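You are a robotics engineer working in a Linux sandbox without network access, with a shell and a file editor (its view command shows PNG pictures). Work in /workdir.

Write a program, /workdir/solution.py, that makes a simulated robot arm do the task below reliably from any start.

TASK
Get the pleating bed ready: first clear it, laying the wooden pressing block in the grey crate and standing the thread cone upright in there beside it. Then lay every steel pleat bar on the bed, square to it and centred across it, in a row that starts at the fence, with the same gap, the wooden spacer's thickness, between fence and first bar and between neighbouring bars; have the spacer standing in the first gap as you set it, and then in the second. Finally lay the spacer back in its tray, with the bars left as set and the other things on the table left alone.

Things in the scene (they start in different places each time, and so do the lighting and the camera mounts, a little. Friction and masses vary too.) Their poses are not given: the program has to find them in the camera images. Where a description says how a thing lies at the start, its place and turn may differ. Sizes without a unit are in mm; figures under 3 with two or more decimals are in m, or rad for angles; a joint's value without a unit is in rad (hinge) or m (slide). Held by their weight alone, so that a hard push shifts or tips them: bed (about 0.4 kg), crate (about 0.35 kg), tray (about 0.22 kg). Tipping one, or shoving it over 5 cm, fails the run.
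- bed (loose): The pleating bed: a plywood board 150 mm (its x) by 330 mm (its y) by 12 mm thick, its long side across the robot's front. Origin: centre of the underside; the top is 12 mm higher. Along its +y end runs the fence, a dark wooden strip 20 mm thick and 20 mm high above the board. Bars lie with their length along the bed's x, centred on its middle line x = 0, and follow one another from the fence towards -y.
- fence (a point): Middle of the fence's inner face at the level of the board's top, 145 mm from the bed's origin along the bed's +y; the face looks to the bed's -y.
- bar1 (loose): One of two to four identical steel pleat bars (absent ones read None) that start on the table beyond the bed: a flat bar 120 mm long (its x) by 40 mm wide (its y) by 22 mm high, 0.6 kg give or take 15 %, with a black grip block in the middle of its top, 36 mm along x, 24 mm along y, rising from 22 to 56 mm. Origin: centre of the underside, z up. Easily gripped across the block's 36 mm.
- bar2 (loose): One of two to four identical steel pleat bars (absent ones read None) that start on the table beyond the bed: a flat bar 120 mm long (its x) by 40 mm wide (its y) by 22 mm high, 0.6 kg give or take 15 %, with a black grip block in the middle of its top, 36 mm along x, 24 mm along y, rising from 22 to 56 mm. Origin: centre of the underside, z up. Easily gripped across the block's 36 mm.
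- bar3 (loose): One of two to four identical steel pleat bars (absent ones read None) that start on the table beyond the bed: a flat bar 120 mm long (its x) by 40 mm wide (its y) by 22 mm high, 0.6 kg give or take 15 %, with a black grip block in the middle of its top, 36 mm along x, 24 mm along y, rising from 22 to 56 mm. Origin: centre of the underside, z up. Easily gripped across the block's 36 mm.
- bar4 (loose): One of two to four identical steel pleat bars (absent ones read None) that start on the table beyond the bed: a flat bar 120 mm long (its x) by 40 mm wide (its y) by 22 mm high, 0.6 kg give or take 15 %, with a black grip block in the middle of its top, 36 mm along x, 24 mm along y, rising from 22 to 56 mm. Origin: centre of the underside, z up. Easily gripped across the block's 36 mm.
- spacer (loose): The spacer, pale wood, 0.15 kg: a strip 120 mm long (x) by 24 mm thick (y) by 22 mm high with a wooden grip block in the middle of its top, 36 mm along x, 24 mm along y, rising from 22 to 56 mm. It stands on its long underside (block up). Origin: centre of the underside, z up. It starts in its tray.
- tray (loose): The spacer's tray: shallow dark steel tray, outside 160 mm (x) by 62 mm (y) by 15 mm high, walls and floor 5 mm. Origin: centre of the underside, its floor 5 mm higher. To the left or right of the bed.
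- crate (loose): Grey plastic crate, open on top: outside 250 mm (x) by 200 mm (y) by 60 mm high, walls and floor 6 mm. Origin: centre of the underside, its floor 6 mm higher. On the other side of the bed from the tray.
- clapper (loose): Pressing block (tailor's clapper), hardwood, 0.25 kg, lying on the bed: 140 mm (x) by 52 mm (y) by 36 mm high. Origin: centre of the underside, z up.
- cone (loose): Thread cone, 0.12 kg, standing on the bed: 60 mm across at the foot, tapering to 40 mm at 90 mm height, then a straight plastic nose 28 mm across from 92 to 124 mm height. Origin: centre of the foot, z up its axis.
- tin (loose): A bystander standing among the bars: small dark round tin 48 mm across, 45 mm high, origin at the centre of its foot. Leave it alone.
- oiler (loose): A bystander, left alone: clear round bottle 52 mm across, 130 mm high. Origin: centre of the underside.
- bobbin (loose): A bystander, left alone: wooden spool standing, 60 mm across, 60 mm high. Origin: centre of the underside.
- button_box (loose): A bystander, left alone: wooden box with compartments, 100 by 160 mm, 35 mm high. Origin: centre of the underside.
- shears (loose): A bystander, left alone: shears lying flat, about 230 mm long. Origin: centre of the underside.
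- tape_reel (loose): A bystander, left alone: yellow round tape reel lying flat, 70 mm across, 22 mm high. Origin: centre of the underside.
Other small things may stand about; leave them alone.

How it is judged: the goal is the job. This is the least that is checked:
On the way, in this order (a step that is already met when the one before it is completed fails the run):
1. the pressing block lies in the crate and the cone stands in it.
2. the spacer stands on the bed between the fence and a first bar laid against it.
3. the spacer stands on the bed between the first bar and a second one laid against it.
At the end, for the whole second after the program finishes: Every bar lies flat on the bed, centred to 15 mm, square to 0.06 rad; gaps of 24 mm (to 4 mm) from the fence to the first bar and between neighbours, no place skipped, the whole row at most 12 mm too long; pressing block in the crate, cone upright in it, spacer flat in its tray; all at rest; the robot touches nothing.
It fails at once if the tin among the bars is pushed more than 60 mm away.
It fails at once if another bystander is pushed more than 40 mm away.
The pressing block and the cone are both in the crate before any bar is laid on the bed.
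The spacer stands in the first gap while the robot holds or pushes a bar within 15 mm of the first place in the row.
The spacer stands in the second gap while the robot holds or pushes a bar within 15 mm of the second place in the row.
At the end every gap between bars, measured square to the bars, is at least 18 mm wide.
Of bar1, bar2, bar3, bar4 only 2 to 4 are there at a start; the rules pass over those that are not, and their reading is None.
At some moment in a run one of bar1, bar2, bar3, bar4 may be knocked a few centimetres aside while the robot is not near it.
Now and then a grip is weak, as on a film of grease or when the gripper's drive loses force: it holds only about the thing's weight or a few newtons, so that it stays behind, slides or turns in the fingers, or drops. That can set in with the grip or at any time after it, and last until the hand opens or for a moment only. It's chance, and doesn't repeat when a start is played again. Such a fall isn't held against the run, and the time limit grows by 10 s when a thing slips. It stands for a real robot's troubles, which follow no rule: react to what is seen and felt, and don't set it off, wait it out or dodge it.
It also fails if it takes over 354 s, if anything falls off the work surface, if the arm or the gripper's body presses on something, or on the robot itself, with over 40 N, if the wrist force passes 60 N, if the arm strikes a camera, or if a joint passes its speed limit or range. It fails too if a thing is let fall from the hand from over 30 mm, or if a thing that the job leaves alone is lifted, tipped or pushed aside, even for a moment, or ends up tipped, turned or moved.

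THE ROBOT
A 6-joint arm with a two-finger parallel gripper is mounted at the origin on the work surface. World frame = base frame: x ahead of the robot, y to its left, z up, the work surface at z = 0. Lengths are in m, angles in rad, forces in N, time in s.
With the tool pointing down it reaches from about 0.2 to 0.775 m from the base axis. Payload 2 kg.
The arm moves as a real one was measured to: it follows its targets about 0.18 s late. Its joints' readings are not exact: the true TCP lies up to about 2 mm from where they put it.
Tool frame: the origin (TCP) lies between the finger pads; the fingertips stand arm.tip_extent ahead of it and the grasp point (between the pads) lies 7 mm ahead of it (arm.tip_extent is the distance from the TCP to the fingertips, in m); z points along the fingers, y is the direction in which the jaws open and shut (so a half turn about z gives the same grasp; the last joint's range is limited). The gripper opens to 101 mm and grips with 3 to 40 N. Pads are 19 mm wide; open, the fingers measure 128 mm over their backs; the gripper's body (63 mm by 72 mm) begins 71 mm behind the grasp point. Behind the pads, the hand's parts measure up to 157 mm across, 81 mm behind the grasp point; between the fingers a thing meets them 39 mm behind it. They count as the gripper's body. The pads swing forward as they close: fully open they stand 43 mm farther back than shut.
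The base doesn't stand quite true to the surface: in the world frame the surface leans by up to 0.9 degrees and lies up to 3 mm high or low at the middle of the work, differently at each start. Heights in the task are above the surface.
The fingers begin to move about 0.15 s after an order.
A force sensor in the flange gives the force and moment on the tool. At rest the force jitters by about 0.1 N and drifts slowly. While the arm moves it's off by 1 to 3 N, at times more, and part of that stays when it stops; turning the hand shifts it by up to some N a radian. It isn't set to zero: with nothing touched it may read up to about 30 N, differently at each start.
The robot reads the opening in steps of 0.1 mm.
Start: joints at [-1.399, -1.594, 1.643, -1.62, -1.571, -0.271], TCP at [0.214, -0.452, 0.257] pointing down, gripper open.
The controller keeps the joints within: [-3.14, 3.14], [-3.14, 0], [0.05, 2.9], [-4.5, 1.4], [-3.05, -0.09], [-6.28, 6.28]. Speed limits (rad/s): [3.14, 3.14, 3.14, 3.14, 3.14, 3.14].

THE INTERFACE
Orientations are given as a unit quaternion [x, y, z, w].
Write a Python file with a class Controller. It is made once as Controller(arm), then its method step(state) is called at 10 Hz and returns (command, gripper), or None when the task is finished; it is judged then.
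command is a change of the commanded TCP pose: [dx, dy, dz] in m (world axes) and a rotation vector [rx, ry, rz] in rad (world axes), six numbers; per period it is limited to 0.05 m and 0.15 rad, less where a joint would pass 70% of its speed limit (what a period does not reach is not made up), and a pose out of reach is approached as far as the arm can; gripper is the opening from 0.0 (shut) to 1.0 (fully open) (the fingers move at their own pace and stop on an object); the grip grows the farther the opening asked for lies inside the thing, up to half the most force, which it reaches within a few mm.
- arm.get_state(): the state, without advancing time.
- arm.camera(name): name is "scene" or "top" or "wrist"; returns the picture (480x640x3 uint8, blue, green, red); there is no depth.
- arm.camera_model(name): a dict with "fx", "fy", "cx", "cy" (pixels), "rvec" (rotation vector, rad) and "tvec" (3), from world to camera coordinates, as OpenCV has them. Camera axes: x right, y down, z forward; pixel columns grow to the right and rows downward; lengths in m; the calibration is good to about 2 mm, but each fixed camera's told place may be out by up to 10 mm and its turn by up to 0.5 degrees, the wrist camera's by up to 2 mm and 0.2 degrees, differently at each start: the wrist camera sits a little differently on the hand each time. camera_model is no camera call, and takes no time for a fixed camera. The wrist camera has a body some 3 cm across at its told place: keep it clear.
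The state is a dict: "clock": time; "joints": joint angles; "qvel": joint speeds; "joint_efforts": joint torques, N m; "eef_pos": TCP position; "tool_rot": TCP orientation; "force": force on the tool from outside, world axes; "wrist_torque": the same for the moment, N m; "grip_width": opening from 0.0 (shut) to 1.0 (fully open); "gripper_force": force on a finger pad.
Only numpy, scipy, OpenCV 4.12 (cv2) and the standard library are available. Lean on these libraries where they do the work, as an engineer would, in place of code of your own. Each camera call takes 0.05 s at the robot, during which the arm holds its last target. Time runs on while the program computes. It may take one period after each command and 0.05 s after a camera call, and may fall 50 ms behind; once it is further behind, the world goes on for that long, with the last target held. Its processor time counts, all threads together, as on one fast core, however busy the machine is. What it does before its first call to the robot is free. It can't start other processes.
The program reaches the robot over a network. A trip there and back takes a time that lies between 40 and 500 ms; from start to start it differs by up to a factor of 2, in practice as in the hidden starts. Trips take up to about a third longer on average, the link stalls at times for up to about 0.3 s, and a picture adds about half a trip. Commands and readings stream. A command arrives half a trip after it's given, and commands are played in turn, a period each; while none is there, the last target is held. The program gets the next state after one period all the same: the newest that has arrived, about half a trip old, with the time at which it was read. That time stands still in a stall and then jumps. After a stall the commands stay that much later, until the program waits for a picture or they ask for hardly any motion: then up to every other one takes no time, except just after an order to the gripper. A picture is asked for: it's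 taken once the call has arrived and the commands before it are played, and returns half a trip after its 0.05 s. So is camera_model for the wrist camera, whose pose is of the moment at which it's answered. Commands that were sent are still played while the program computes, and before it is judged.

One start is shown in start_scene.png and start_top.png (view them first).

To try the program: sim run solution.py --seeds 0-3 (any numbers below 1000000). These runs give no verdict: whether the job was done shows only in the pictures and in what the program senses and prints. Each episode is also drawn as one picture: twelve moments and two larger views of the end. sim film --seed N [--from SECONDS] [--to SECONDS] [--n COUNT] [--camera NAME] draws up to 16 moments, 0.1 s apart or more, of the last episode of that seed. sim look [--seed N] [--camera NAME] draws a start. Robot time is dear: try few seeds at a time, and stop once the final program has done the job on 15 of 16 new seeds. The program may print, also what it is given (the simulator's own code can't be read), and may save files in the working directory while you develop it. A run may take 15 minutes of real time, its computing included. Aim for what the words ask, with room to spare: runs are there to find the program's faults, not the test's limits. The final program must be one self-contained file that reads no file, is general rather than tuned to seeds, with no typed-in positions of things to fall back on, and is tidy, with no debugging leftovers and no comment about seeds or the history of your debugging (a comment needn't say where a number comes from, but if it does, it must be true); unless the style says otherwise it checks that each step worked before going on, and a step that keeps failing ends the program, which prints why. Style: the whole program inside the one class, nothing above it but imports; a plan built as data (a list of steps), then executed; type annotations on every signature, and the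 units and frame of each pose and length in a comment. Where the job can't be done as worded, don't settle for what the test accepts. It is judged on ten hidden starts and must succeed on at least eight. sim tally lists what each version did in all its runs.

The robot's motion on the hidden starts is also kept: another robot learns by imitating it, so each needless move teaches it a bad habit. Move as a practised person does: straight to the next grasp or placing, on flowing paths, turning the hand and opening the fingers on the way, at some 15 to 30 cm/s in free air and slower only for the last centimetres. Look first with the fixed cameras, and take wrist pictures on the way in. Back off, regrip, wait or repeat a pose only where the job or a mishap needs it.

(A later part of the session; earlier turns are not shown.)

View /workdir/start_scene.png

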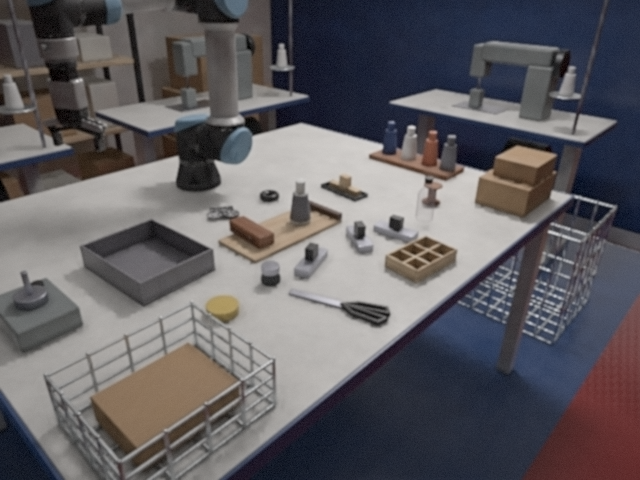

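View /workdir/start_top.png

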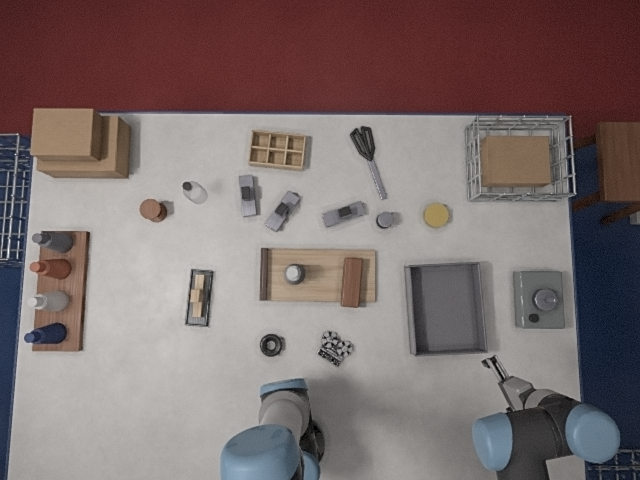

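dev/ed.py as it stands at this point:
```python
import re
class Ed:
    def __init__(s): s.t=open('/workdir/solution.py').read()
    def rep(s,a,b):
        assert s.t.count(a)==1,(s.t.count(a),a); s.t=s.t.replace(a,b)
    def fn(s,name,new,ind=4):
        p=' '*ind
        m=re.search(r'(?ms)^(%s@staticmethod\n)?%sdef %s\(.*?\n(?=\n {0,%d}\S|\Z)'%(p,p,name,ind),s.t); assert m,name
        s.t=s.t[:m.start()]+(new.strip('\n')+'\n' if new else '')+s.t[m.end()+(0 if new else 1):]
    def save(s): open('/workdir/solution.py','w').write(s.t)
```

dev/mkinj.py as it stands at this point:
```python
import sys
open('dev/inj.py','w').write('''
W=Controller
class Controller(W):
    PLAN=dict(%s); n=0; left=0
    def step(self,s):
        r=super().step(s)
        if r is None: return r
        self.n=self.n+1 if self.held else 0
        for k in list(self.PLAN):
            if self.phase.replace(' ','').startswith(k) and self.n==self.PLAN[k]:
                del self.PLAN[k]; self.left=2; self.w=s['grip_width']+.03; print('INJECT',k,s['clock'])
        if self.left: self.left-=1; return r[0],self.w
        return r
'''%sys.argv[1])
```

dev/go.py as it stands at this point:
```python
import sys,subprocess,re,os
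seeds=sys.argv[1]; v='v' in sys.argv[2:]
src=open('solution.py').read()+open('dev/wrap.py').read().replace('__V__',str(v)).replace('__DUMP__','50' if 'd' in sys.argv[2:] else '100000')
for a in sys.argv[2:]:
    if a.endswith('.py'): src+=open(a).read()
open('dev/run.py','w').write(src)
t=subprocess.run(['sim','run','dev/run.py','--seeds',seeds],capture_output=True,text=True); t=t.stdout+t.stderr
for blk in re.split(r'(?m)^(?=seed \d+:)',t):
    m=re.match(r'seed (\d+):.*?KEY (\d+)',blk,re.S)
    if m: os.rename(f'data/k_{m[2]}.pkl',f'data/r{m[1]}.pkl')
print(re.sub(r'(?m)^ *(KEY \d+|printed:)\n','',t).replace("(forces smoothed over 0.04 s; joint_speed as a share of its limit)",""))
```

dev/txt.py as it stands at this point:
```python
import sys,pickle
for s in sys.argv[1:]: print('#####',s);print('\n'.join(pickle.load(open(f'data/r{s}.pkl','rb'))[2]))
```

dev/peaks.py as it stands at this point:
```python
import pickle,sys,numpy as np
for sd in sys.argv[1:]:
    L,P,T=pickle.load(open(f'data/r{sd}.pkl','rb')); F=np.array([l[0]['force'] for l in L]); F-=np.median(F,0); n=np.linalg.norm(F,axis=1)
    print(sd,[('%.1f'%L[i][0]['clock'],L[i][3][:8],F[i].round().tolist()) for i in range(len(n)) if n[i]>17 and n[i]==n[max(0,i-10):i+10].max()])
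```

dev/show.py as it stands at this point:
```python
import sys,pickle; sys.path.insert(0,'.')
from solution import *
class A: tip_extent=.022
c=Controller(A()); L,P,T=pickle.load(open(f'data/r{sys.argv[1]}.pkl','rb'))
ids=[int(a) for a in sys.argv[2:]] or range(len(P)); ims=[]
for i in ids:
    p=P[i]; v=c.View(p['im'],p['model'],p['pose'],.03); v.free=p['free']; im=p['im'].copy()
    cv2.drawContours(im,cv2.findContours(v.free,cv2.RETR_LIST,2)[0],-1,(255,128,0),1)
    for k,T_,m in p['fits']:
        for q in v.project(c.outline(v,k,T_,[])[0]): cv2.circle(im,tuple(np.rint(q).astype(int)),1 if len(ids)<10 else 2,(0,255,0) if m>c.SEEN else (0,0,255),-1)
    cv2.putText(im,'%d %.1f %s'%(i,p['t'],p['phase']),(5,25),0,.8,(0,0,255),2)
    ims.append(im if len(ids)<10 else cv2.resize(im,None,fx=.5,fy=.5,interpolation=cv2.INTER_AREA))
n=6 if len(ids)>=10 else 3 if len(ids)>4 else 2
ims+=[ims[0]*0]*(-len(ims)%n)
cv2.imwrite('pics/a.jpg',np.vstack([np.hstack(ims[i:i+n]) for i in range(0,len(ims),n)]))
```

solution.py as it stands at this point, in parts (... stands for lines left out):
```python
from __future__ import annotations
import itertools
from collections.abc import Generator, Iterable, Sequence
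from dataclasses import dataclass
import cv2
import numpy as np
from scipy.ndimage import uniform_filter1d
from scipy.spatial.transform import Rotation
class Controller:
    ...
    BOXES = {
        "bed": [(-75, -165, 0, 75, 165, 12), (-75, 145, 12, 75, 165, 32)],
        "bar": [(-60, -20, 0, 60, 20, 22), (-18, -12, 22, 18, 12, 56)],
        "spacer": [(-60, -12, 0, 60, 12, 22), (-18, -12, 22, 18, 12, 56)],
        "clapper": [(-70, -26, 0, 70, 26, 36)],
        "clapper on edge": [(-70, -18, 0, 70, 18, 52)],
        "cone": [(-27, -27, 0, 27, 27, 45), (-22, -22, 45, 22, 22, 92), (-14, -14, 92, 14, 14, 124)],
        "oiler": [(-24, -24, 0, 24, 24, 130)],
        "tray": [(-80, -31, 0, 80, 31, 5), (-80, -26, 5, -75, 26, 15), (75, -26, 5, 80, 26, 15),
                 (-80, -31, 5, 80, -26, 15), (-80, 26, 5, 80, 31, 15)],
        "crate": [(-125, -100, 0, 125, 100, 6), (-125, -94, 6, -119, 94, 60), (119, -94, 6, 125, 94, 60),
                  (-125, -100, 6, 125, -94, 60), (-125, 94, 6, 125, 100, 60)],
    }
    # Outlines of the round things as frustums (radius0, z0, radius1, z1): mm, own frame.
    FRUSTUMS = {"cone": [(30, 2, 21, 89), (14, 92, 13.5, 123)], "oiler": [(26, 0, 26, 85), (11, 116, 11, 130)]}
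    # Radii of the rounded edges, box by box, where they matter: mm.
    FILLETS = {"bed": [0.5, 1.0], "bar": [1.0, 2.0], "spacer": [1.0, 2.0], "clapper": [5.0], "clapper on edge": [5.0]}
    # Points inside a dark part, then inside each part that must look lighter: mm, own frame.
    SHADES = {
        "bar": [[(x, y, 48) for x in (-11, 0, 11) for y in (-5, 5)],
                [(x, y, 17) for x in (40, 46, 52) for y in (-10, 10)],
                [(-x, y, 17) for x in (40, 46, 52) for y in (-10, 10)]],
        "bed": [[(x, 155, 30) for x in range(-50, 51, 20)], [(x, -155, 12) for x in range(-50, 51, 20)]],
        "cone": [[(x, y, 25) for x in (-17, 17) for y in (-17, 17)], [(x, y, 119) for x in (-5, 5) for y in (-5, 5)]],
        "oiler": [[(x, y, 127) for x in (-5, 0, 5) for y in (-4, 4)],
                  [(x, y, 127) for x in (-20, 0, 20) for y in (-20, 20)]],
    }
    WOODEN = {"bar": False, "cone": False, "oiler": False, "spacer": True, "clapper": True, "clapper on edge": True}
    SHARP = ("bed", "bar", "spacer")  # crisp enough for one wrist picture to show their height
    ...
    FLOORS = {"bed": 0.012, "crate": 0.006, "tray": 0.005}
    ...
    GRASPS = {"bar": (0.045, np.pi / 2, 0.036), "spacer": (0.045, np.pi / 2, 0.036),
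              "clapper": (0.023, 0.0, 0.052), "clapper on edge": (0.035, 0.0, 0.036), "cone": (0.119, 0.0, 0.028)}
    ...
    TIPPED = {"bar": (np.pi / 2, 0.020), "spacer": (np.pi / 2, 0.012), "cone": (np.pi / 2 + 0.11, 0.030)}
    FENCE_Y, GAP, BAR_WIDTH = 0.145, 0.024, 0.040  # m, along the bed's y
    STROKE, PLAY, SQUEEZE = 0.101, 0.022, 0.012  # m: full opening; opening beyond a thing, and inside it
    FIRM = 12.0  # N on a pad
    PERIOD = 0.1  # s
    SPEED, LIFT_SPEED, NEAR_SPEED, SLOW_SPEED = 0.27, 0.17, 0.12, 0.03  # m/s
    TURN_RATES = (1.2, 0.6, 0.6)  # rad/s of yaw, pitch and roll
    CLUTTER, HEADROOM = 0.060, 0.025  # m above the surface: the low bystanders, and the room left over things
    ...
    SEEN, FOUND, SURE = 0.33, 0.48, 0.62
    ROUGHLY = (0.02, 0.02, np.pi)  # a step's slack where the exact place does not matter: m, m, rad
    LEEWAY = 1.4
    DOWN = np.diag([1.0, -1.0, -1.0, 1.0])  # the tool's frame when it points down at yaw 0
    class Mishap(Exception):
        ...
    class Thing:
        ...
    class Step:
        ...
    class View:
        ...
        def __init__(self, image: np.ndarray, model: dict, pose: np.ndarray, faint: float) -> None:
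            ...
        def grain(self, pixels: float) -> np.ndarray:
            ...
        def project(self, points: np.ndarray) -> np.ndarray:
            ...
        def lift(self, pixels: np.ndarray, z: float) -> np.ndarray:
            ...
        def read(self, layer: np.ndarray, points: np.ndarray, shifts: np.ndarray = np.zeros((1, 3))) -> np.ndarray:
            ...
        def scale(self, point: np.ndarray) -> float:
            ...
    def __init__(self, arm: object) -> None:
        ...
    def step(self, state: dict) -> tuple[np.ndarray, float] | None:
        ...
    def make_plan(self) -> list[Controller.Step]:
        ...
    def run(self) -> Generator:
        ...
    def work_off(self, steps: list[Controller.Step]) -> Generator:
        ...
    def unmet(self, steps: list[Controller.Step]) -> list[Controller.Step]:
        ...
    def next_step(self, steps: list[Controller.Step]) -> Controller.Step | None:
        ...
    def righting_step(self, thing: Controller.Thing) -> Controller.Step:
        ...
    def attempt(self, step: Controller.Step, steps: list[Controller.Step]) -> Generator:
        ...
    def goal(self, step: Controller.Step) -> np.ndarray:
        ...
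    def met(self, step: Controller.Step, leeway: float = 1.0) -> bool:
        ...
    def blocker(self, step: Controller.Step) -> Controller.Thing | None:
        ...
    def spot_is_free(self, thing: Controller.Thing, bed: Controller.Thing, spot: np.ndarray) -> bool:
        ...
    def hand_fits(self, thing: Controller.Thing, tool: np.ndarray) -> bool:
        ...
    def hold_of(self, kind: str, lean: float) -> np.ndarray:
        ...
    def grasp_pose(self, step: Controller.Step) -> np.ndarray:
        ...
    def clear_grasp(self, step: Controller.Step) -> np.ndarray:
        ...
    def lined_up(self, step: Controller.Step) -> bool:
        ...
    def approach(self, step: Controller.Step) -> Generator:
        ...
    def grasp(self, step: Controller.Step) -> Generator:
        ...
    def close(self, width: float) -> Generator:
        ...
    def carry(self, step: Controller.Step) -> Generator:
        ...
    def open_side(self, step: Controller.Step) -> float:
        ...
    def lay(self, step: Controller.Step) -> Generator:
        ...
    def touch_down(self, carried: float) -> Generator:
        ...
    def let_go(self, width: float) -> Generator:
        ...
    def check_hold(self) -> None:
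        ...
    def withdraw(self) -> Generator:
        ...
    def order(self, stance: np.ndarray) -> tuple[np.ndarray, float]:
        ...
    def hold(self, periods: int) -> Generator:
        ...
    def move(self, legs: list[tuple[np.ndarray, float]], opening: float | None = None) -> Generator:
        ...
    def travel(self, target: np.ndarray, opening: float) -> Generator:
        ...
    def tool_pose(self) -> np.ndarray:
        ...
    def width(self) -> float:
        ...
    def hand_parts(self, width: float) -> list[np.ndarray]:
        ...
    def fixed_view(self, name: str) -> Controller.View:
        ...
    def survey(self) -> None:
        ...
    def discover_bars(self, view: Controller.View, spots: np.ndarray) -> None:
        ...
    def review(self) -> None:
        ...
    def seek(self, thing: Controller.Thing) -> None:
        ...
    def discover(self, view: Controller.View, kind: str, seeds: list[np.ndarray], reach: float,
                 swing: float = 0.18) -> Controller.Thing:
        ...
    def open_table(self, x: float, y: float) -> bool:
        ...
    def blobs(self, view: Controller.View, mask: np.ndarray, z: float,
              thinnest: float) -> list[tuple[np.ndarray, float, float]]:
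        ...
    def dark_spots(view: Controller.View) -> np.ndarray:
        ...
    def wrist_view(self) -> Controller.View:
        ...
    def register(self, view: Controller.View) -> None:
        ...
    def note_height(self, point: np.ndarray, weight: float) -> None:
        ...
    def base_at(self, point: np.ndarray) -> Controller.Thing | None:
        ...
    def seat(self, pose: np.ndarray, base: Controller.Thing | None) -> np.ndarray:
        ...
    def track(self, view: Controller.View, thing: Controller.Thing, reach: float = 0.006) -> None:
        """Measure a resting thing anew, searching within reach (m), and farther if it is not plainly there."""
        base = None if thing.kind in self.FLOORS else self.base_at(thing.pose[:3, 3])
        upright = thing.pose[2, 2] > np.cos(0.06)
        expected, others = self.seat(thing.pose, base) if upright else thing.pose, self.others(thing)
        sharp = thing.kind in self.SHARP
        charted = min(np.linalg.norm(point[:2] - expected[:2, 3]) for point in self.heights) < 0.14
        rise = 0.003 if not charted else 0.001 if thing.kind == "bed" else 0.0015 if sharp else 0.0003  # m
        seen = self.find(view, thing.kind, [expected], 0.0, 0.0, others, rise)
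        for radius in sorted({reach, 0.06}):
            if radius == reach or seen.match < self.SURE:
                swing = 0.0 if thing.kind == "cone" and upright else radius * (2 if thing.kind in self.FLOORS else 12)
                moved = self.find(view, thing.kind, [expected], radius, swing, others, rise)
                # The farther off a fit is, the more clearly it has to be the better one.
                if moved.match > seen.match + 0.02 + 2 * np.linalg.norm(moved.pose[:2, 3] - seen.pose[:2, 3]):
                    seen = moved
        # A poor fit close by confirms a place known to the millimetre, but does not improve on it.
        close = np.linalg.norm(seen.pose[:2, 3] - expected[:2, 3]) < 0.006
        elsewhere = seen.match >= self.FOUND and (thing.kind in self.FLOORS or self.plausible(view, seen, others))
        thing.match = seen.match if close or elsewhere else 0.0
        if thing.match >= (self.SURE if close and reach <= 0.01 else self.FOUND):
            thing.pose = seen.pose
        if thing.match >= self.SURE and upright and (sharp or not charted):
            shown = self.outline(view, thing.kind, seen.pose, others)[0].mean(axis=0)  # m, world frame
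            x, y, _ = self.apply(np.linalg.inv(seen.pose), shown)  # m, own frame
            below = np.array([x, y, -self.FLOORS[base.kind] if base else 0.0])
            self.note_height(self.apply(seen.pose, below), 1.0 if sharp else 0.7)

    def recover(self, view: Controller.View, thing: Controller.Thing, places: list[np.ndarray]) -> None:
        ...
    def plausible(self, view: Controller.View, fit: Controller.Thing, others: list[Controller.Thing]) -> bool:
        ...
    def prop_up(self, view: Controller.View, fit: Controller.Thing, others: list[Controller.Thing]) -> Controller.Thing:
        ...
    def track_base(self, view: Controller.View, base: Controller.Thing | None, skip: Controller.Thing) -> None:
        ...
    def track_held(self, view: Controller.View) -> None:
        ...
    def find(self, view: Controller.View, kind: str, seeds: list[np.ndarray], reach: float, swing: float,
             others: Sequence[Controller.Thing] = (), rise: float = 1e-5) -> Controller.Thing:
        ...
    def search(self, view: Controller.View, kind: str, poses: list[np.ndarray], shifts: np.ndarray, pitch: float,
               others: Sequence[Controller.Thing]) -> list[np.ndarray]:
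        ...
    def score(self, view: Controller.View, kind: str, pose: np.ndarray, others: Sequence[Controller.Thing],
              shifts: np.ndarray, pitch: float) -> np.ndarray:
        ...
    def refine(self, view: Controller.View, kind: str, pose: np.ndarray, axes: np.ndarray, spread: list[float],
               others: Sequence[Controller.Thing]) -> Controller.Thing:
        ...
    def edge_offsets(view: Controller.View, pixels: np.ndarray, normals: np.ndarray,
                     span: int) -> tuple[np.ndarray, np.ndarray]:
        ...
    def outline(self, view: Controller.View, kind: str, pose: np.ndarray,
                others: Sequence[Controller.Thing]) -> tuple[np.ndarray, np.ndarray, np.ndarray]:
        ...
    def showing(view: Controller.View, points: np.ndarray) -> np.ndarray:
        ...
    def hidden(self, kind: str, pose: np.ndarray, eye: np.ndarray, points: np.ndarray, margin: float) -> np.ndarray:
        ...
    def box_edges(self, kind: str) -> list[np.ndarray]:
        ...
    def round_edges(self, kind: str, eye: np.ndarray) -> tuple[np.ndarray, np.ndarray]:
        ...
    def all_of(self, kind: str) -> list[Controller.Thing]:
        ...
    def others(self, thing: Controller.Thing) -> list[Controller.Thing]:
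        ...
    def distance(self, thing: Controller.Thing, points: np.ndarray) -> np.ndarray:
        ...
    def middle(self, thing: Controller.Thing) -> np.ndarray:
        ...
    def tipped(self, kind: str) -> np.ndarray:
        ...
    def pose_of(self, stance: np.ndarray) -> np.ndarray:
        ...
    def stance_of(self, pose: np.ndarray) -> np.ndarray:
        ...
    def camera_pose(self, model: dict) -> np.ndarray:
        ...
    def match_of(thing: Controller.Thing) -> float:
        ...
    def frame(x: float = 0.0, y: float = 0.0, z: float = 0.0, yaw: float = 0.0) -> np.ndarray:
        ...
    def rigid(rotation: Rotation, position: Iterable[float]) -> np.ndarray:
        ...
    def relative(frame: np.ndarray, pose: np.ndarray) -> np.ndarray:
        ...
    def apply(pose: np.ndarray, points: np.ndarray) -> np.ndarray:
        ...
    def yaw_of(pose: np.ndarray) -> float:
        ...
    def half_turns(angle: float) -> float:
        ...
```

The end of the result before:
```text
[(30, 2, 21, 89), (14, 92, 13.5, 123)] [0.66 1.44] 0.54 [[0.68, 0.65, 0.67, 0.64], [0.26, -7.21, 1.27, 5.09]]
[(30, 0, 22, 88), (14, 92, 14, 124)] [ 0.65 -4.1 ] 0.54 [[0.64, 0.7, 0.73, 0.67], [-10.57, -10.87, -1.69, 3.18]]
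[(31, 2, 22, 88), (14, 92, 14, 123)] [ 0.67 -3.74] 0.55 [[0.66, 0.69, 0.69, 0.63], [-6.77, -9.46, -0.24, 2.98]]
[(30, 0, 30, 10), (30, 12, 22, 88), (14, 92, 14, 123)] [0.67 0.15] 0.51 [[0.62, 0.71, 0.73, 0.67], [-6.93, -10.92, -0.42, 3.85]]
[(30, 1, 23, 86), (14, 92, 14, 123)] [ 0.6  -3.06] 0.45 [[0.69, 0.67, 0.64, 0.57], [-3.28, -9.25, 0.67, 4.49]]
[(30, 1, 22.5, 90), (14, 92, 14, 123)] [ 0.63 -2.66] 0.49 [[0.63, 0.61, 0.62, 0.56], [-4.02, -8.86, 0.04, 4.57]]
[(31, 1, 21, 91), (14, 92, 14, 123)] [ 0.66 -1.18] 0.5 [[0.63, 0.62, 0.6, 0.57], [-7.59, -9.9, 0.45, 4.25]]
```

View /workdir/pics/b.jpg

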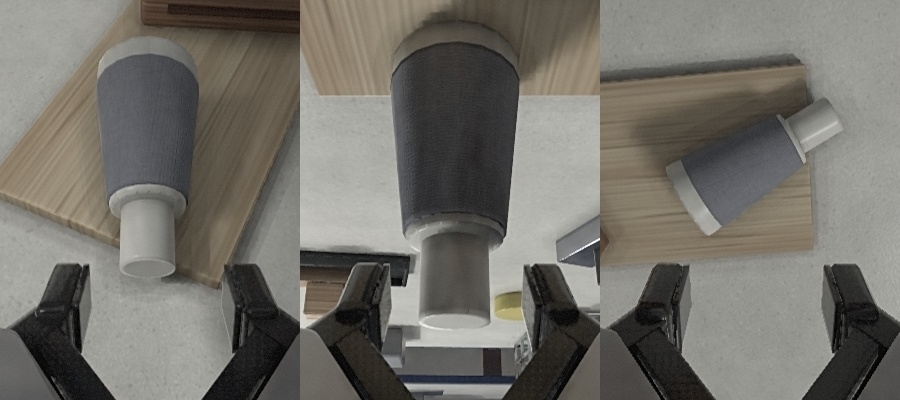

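```bash
cd /workdir; cat > dev/e10.py <<'E'
from ed import Ed
e=Ed()
e.rep('FRUSTUMS = {"cone": [(30, 2, 21, 89), (14, 92, 13.5, 123)], ','FRUSTUMS = {"cone": [(30, 0, 30, 10), (30, 12, 22, 88), (14, 92, 14, 123)],\n                ')
e.rep("charted = min(","charted = not upright or min(")
e.save()
E
(cd dev; python3 e10.py); python3 dev/mkinj.py "cone=11,block=9,spacerintogap1=11,bar1=9,bar2=12"; python3 dev/go.py 1,8,9,11 dev/inj.py
```

```text
seed 1: ran (45.48 s, 29.43 s of it while the program computed)
  peaks : {'wrist_N': 2.43, 'joint_speed': 0.2}
    INJECT cone 7.1583
    7.8 s, cone into the crate: the cone slipped out of the fingers.
    9.0 s, cone into the crate: the cone is not where it was expected.
    11.8 s, cone into the crate: the top camera does not show the cone.
    15.7 s, cone into the crate: the top camera does not show the cone.
    18.9 s, cone into the crate: the top camera does not show the cone.
    22.2 s, cone into the crate: the top camera does not show the cone.
    25.6 s, cone into the crate: the top camera does not show the cone.
    28.7 s, cone into the crate: the top camera does not show the cone.
    31.8 s, cone into the crate: the top camera does not show the cone.
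    34.8 s, cone into the crate: the top camera does not show the cone.
    38.1 s, cone into the crate: the top camera does not show the cone.
    41.2 s, cone into the crate: the top camera does not show the cone.
    Stopped: 'cone into the crate' keeps failing.
seed 8: ran (139.66 s, 11.66 s of it while the program computed)
  peaks : {'wrist_N': 10.86, 'joint_speed': 0.44}
    INJECT cone 7.125
    7.7 s, cone into the crate: the cone slipped out of the fingers.
    INJECT block 37.9417
    38.5 s, block into the crate: the clapper slipped out of the fingers.
    INJECT spacerintogap1 53.8417
    54.4 s, spacer into gap 1: the spacer slipped out of the fingers.
    INJECT bar1 69.6
    70.2 s, bar 1 onto the bed: the bar slipped out of the fingers.
    71.6 s, bar 1 onto the bed: the bar is not where it was expected.
    102.5 s, bar 1 onto the bed: the bar slipped out of the fingers.
    120.1 s, bar 2 onto the bed: the hand has no room to grip the bar.
    122.0 s, bar 2 onto the bed: the hand has no room to grip the bar.
    123.6 s, bar 2 onto the bed: the hand has no room to grip the bar.
    125.2 s, bar 2 onto the bed: the hand has no room to grip the bar.
    126.8 s, bar 2 onto the bed: the hand has no room to grip the bar.
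    128.4 s, bar 2 onto the bed: the hand has no room to grip the bar.
    130.1 s, bar 2 onto the bed: the hand has no room to grip the bar.
    131.7 s, bar 2 onto the bed: the hand has no room to grip the bar.
    133.3 s, bar 2 onto the bed: the hand has no room to grip the bar.
    134.9 s, bar 2 onto the bed: the hand has no room to grip the bar.
    136.5 s, bar 2 onto the bed: the hand has no room to grip the bar.
    138.2 s, bar 2 onto the bed: the hand has no room to grip the bar.
    Stopped: 'bar 2 onto the bed' keeps failing.
seed 9: ran (36.82 s, 3.4 s of it while the program computed)
  peaks : {'wrist_N': 9.21, 'joint_speed': 0.18}
    INJECT cone 6.7417
    7.3 s, cone into the crate: the cone slipped out of the fingers.
    INJECT block 24.6333
    25.2 s, block into the crate: the clapper slipped out of the fingers.
    26.5 s, block into the crate: the hand has no room to grip the clapper.
    27.5 s, block into the crate: the hand has no room to grip the clapper.
    28.4 s, block into the crate: the hand has no room to grip the clapper.
    29.2 s, block into the crate: the hand has no room to grip the clapper.
    30.1 s, block into the crate: the hand has no room to grip the clapper.
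    31.0 s, block into the crate: the hand has no room to grip the clapper.
    31.9 s, block into the crate: the hand has no room to grip the clapper.
    32.7 s, block into the crate: the hand has no room to grip the clapper.
    33.6 s, block into the crate: the hand has no room to grip the clapper.
    34.5 s, block into the crate: the hand has no room to grip the clapper.
    35.4 s, block into the crate: the hand has no room to grip the clapper.
    Stopped: 'block into the crate' keeps failing.
seed 11: ran (119.58 s, 6.02 s of it while the program computed)
  peaks : {'wrist_N': 33.64, 'joint_speed': 0.47}
    INJECT cone 7.0333
    7.6 s, cone into the crate: the cone slipped out of the fingers.
    29.4 s, turn the cone upright: the cone did not come to rest on its spot.
    INJECT block 46.6417
    47.2 s, block into the crate: the clapper slipped out of the fingers.
    INJECT spacerintogap1 62.0417
    62.6 s, spacer into gap 1: the spacer slipped out of the fingers.
    INJECT bar1 76.7667
    77.4 s, bar 1 onto the bed: the bar slipped out of the fingers.
    INJECT bar2 98.95
    99.5 s, bar 2 onto the bed: the bar slipped out of the fingers.
       wrist gaps [23.3 25.7] x [-0.7 -0.2] yaw [-0.003  0.006]
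       top gaps [22.5 23.4] [0.83 0.77 0.78 0.78 0.79]
    Done: the bed is ready.
seed 1 drawn, picture: /workdir/pics/film_71_1.png
seed 8 drawn, picture: /workdir/pics/film_71_8.png
seed 9 drawn, picture: /workdir/pics/film_71_9.png
seed 11 drawn, picture: /workdir/pics/film_71_11.png
4 run
```

```bash
cd /workdir; for s in 1 8 9 11; do cp data/r$s.pkl data/j$s.pkl; done; python3 dev/txt.py 8 | awk '$1>53 && $1<121' | grep -vE "track (bed|tray)"; python3 dev/txt.py 9 | awk '$1>25 && $1<28';  python3 dev/txt.py 11 | grep -E "==|RECO|touch|result"; python3 dev/peaks.py 11; python3 dev/show.py 1 3 4; cp pics/a.jpg /tmp/1.jpg;python3 dev/show.py 9 8 9; python3 -c "
import cv2,numpy as np;cv2.imwrite('pics/b.jpg',np.vstack([cv2.imread('/tmp/1.jpg'),cv2.imread('pics/a.jpg')]))";  python3 dev/show.py 8 $(seq 9 38)
```

View /workdir/pics/b.jpg

View /workdir/pics/a.jpg

```text
54.4    result [-116.7 -506.4   74.5] -0.153
54.4 == spacer into gap 1 lag 0.40 [-7.9 -1.7  3.1]
56.0    track spacer 0.78 [ 1.1 61.6 -1.3] 0.003 cpu 0.05
56.0    result [-106.2 -446.   -11.8] -0.150
56.0 == spacer into gap 1 lag 0.40 [-7.  -1.2  2.4]
57.2    track spacer 0.80 [-1.   4.   0.5] 0.001 cpu 0.06
61.8    held spacer 0.80 [ 0.3 -2.1  1.5] [-0.001 -0.    -0.006] settle 0.0 cpu 0.04
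63.7    touch after 1.2
64.4    track spacer 0.70 [0.3 0.3 0.7] 0.009 cpu 0.02
64.4    result [1.  0.  0.3] 0.000
64.4 == bar 1 onto the bed lag 0.40 [-4.6 -0.5  1.4]
67.3    track bar 0.78 [-4.4 -2.2  0.3] -0.005 cpu 0.08
70.2    result [ 132.9 -432.3   69.4] 1.119
70.2 == bar 1 onto the bed lag 0.40 [-4.6 -0.5  1.4]
71.6    track bar 0.00 [ 0. -0.  0.] -0.000 cpu 0.07
71.6    RECOVER bar 0.00->0.00 [ 676.5 -186.7   -1.6] tilt 0.00 cpu 0.49
71.6    result [ 133.4 -432.3  -12.4] 1.119
71.6 == bar 1 onto the bed lag 0.40 [-4.6 -0.5  1.4]
75.9    RECOVER bar 0.00->0.74 [ 605.2 -123.    18.7] tilt 1.57 cpu 3.79
84.4    track bar 0.00 [ 0. -0.  0.] -0.000 cpu 0.08
84.4    RECOVER bar 0.00->0.80 [ 606.5 -125.6   18.7] tilt 1.57 cpu 0.61
84.4    result [  66.6 -367.7    7.6] 1.004
84.4 == turn the bar upright lag 0.40 [-4.6 -0.5  1.4]
89.1    track bar 0.83 [ 3.3 -0.9  3.9] -0.000 cpu 0.08
95.4    held bar 0.83 [-0.1  1.9 -0.4] [ 0.002 -0.002 -0.002] settle 0.0 cpu 0.06
97.2    touch after 1.5
97.9    track bar 0.33 [-0. -0.  0.] -0.000 cpu 0.10
97.9    result [-0. -0.  0.] 0.000
97.9 == bar 1 onto the bed lag 0.40 [-4.6 -0.5  1.4]
100.3    track bar 0.83 [ 0.6  0.4 -1.1] -0.016 cpu 0.08
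102.5    result [   0.5 -238.6   24.2] -0.016
102.5 == bar 1 onto the bed lag 0.40 [-4.7 -0.4  1.4]
103.5    track bar 0.85 [ 0.5 -3.  -1.2] -0.011 cpu 0.08
107.7    held bar 0.85 [0.5 2.7 1.6] [-0.002  0.     0.014] settle 0.0 cpu 0.06
107.7    track spacer 0.79 [-0.   0.   0.6] 0.012 cpu 0.02
109.9    touch after 1.9
110.6    track spacer 0.78 [-0.   1.1  0.1] -0.012 cpu 0.02
110.6    track bar 0.80 [ 0.  -0.1  0.1] -0.002 cpu 0.02
110.6    result [-0.3  0.2 -0.2] -0.001
110.6 == spacer into gap 2 lag 0.40 [-4.1  0.   1.2]
111.9    track spacer 0.81 [-0.   1.4  0.4] -0.001 cpu 0.08
115.1    held spacer 0.81 [ 0.2 -2.1 -0.6] [-0.002 -0.    -0.003] settle 0.0 cpu 0.05
115.1    track bar 0.85 [ 0.1 -1.2 -1.8] -0.006 cpu 0.03
117.0    touch after 1.0
117.6    track bar 0.85 [-0.1 -0.1  1.2] -0.003 cpu 0.03
117.6    track spacer 0.56 [-0.  0.  0.] -0.000 cpu 0.09
117.6    result [ 0.3 -0.1 -0.6] -0.002
117.6 == bar 2 onto the bed lag 0.40 [-3.8  0.1  1.1]
120.1    track bar 0.76 [51.3 -3.3  0.9] 0.005 cpu 0.09
120.1    result [164.2  95.3 -11.7] 1.506
120.1 == bar 2 onto the bed lag 0.40 [-3.3  0.2  0.8]
25.2    result [  38.1 -351.    76.2] -0.184
25.2 == block into the crate lag 0.37 [ 1.1 -3.3 -0.4]
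26.5    track bed 0.81 [-1.1 -3.1  0.1] -0.001 cpu 0.02
26.5    track clapper 0.76 [-15.1  30.    0.2] 0.133 cpu 0.05
26.5    result [  28.7 -318.5    5.7] -0.051
26.5 == block into the crate lag 0.37 [ 1.1 -3.3 -0.4]
27.5    track bed 0.84 [ 1.9  4.7 -1.5] 0.009 cpu 0.02
27.5    track clapper 0.83 [ 0.6  4.7 -2. ] 0.009 cpu 0.05
27.5    result [  29.4 -313.8    3.7] -0.042
27.5 == block into the crate lag 0.37 [-0.3 -4.1  0.1]
0.0 == cone into the crate lag 0.38 [0. 0. 0.]
7.6    result [ 284.4 -330.    78.8] -0.000
7.6 == cone into the crate lag 0.38 [-0.2  0.2 -8.2]
8.9    RECOVER cone -0.01->0.52 [457.   99.9  22.9] tilt 1.68 cpu 0.70
8.9    result [ 216.  -312.7   25. ] -1.135
8.9 == turn the cone round lag 0.38 [-3.5  4.7 -5.9]
18.3    touch after 3.4
18.8    result [-1.   0.1  0.6] -0.002
18.8 == turn the cone upright lag 0.38 [-3.5  4.7 -5.9]
28.9    touch after -3.9
29.4    result [0. 0. 0.] 0.000
29.4 == cone into the crate lag 0.38 [-3.9  6.  -5.9]
32.2    RECOVER cone 0.65->0.65 [547.  -38.1   3.9] tilt 0.01 cpu 0.75
40.8    touch after 4.8
41.3    result [0.9 0.5 0.4] -0.004
41.3 == block into the crate lag 0.38 [ 1.1 -1.  -8.2]
47.2    result [ 202.8 -156.4   75.8] 0.372
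47.2 == block into the crate lag 0.38 [-1.  -2.5 -7.1]
54.8    touch after -0.8
55.3    result [ 0.4 -0.5 -0.2] 0.023
55.3 == spacer into gap 1 lag 0.38 [ 0.6  3.6 -8.2]
62.6    result [-117.9 -438.2   72.9] 0.081
62.6 == spacer into gap 1 lag 0.38 [-5.5 -2.4 -4. ]
64.1    result [ -88.4 -385.4  -12. ] 0.050
64.1 == spacer into gap 1 lag 0.38 [-5.5 -2.4 -3.9]
71.0    touch after -0.7
71.5    result [0.9 0.7 0.5] 0.016
71.5 == bar 1 onto the bed lag 0.38 [-0.8 -0.5 -5.9]
77.4    result [ 144.1 -327.7   72.5] 1.106
77.4 == bar 1 onto the bed lag 0.38 [ 0.4 -1.3 -6.3]
78.8    RECOVER bar 0.74->0.74 [ 670.8 -113.7   -2.9] tilt 0.00 cpu 0.56
86.0    touch after 1.0
86.5    result [-0.5 -0.4  1.3] 0.006
86.5 == spacer into gap 2 lag 0.38 [ 3.  -1.1 -7.3]
92.7    touch after 0.8
93.2    result [-0.2 -0.1  0.7] -0.001
93.2 == bar 2 onto the bed lag 0.38 [ 3.1 -1.1 -7.3]
99.5    result [  84.6 -405.5   80.4] -1.048
99.5 == bar 2 onto the bed lag 0.38 [ 3.1 -1.  -7.3]
107.9    touch after 1.7
108.4    result [-0.2 -0.5  0.6] 0.006
108.4 == spacer into the tray lag 0.38 [ 3.4 -1.4 -7.3]
116.5    touch after 2.2
117.0    result [ 0.3 -0.2  1.3] 0.024
11 [('29.0', 'turn the', [-8.0, 8.0, 29.0])]
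```

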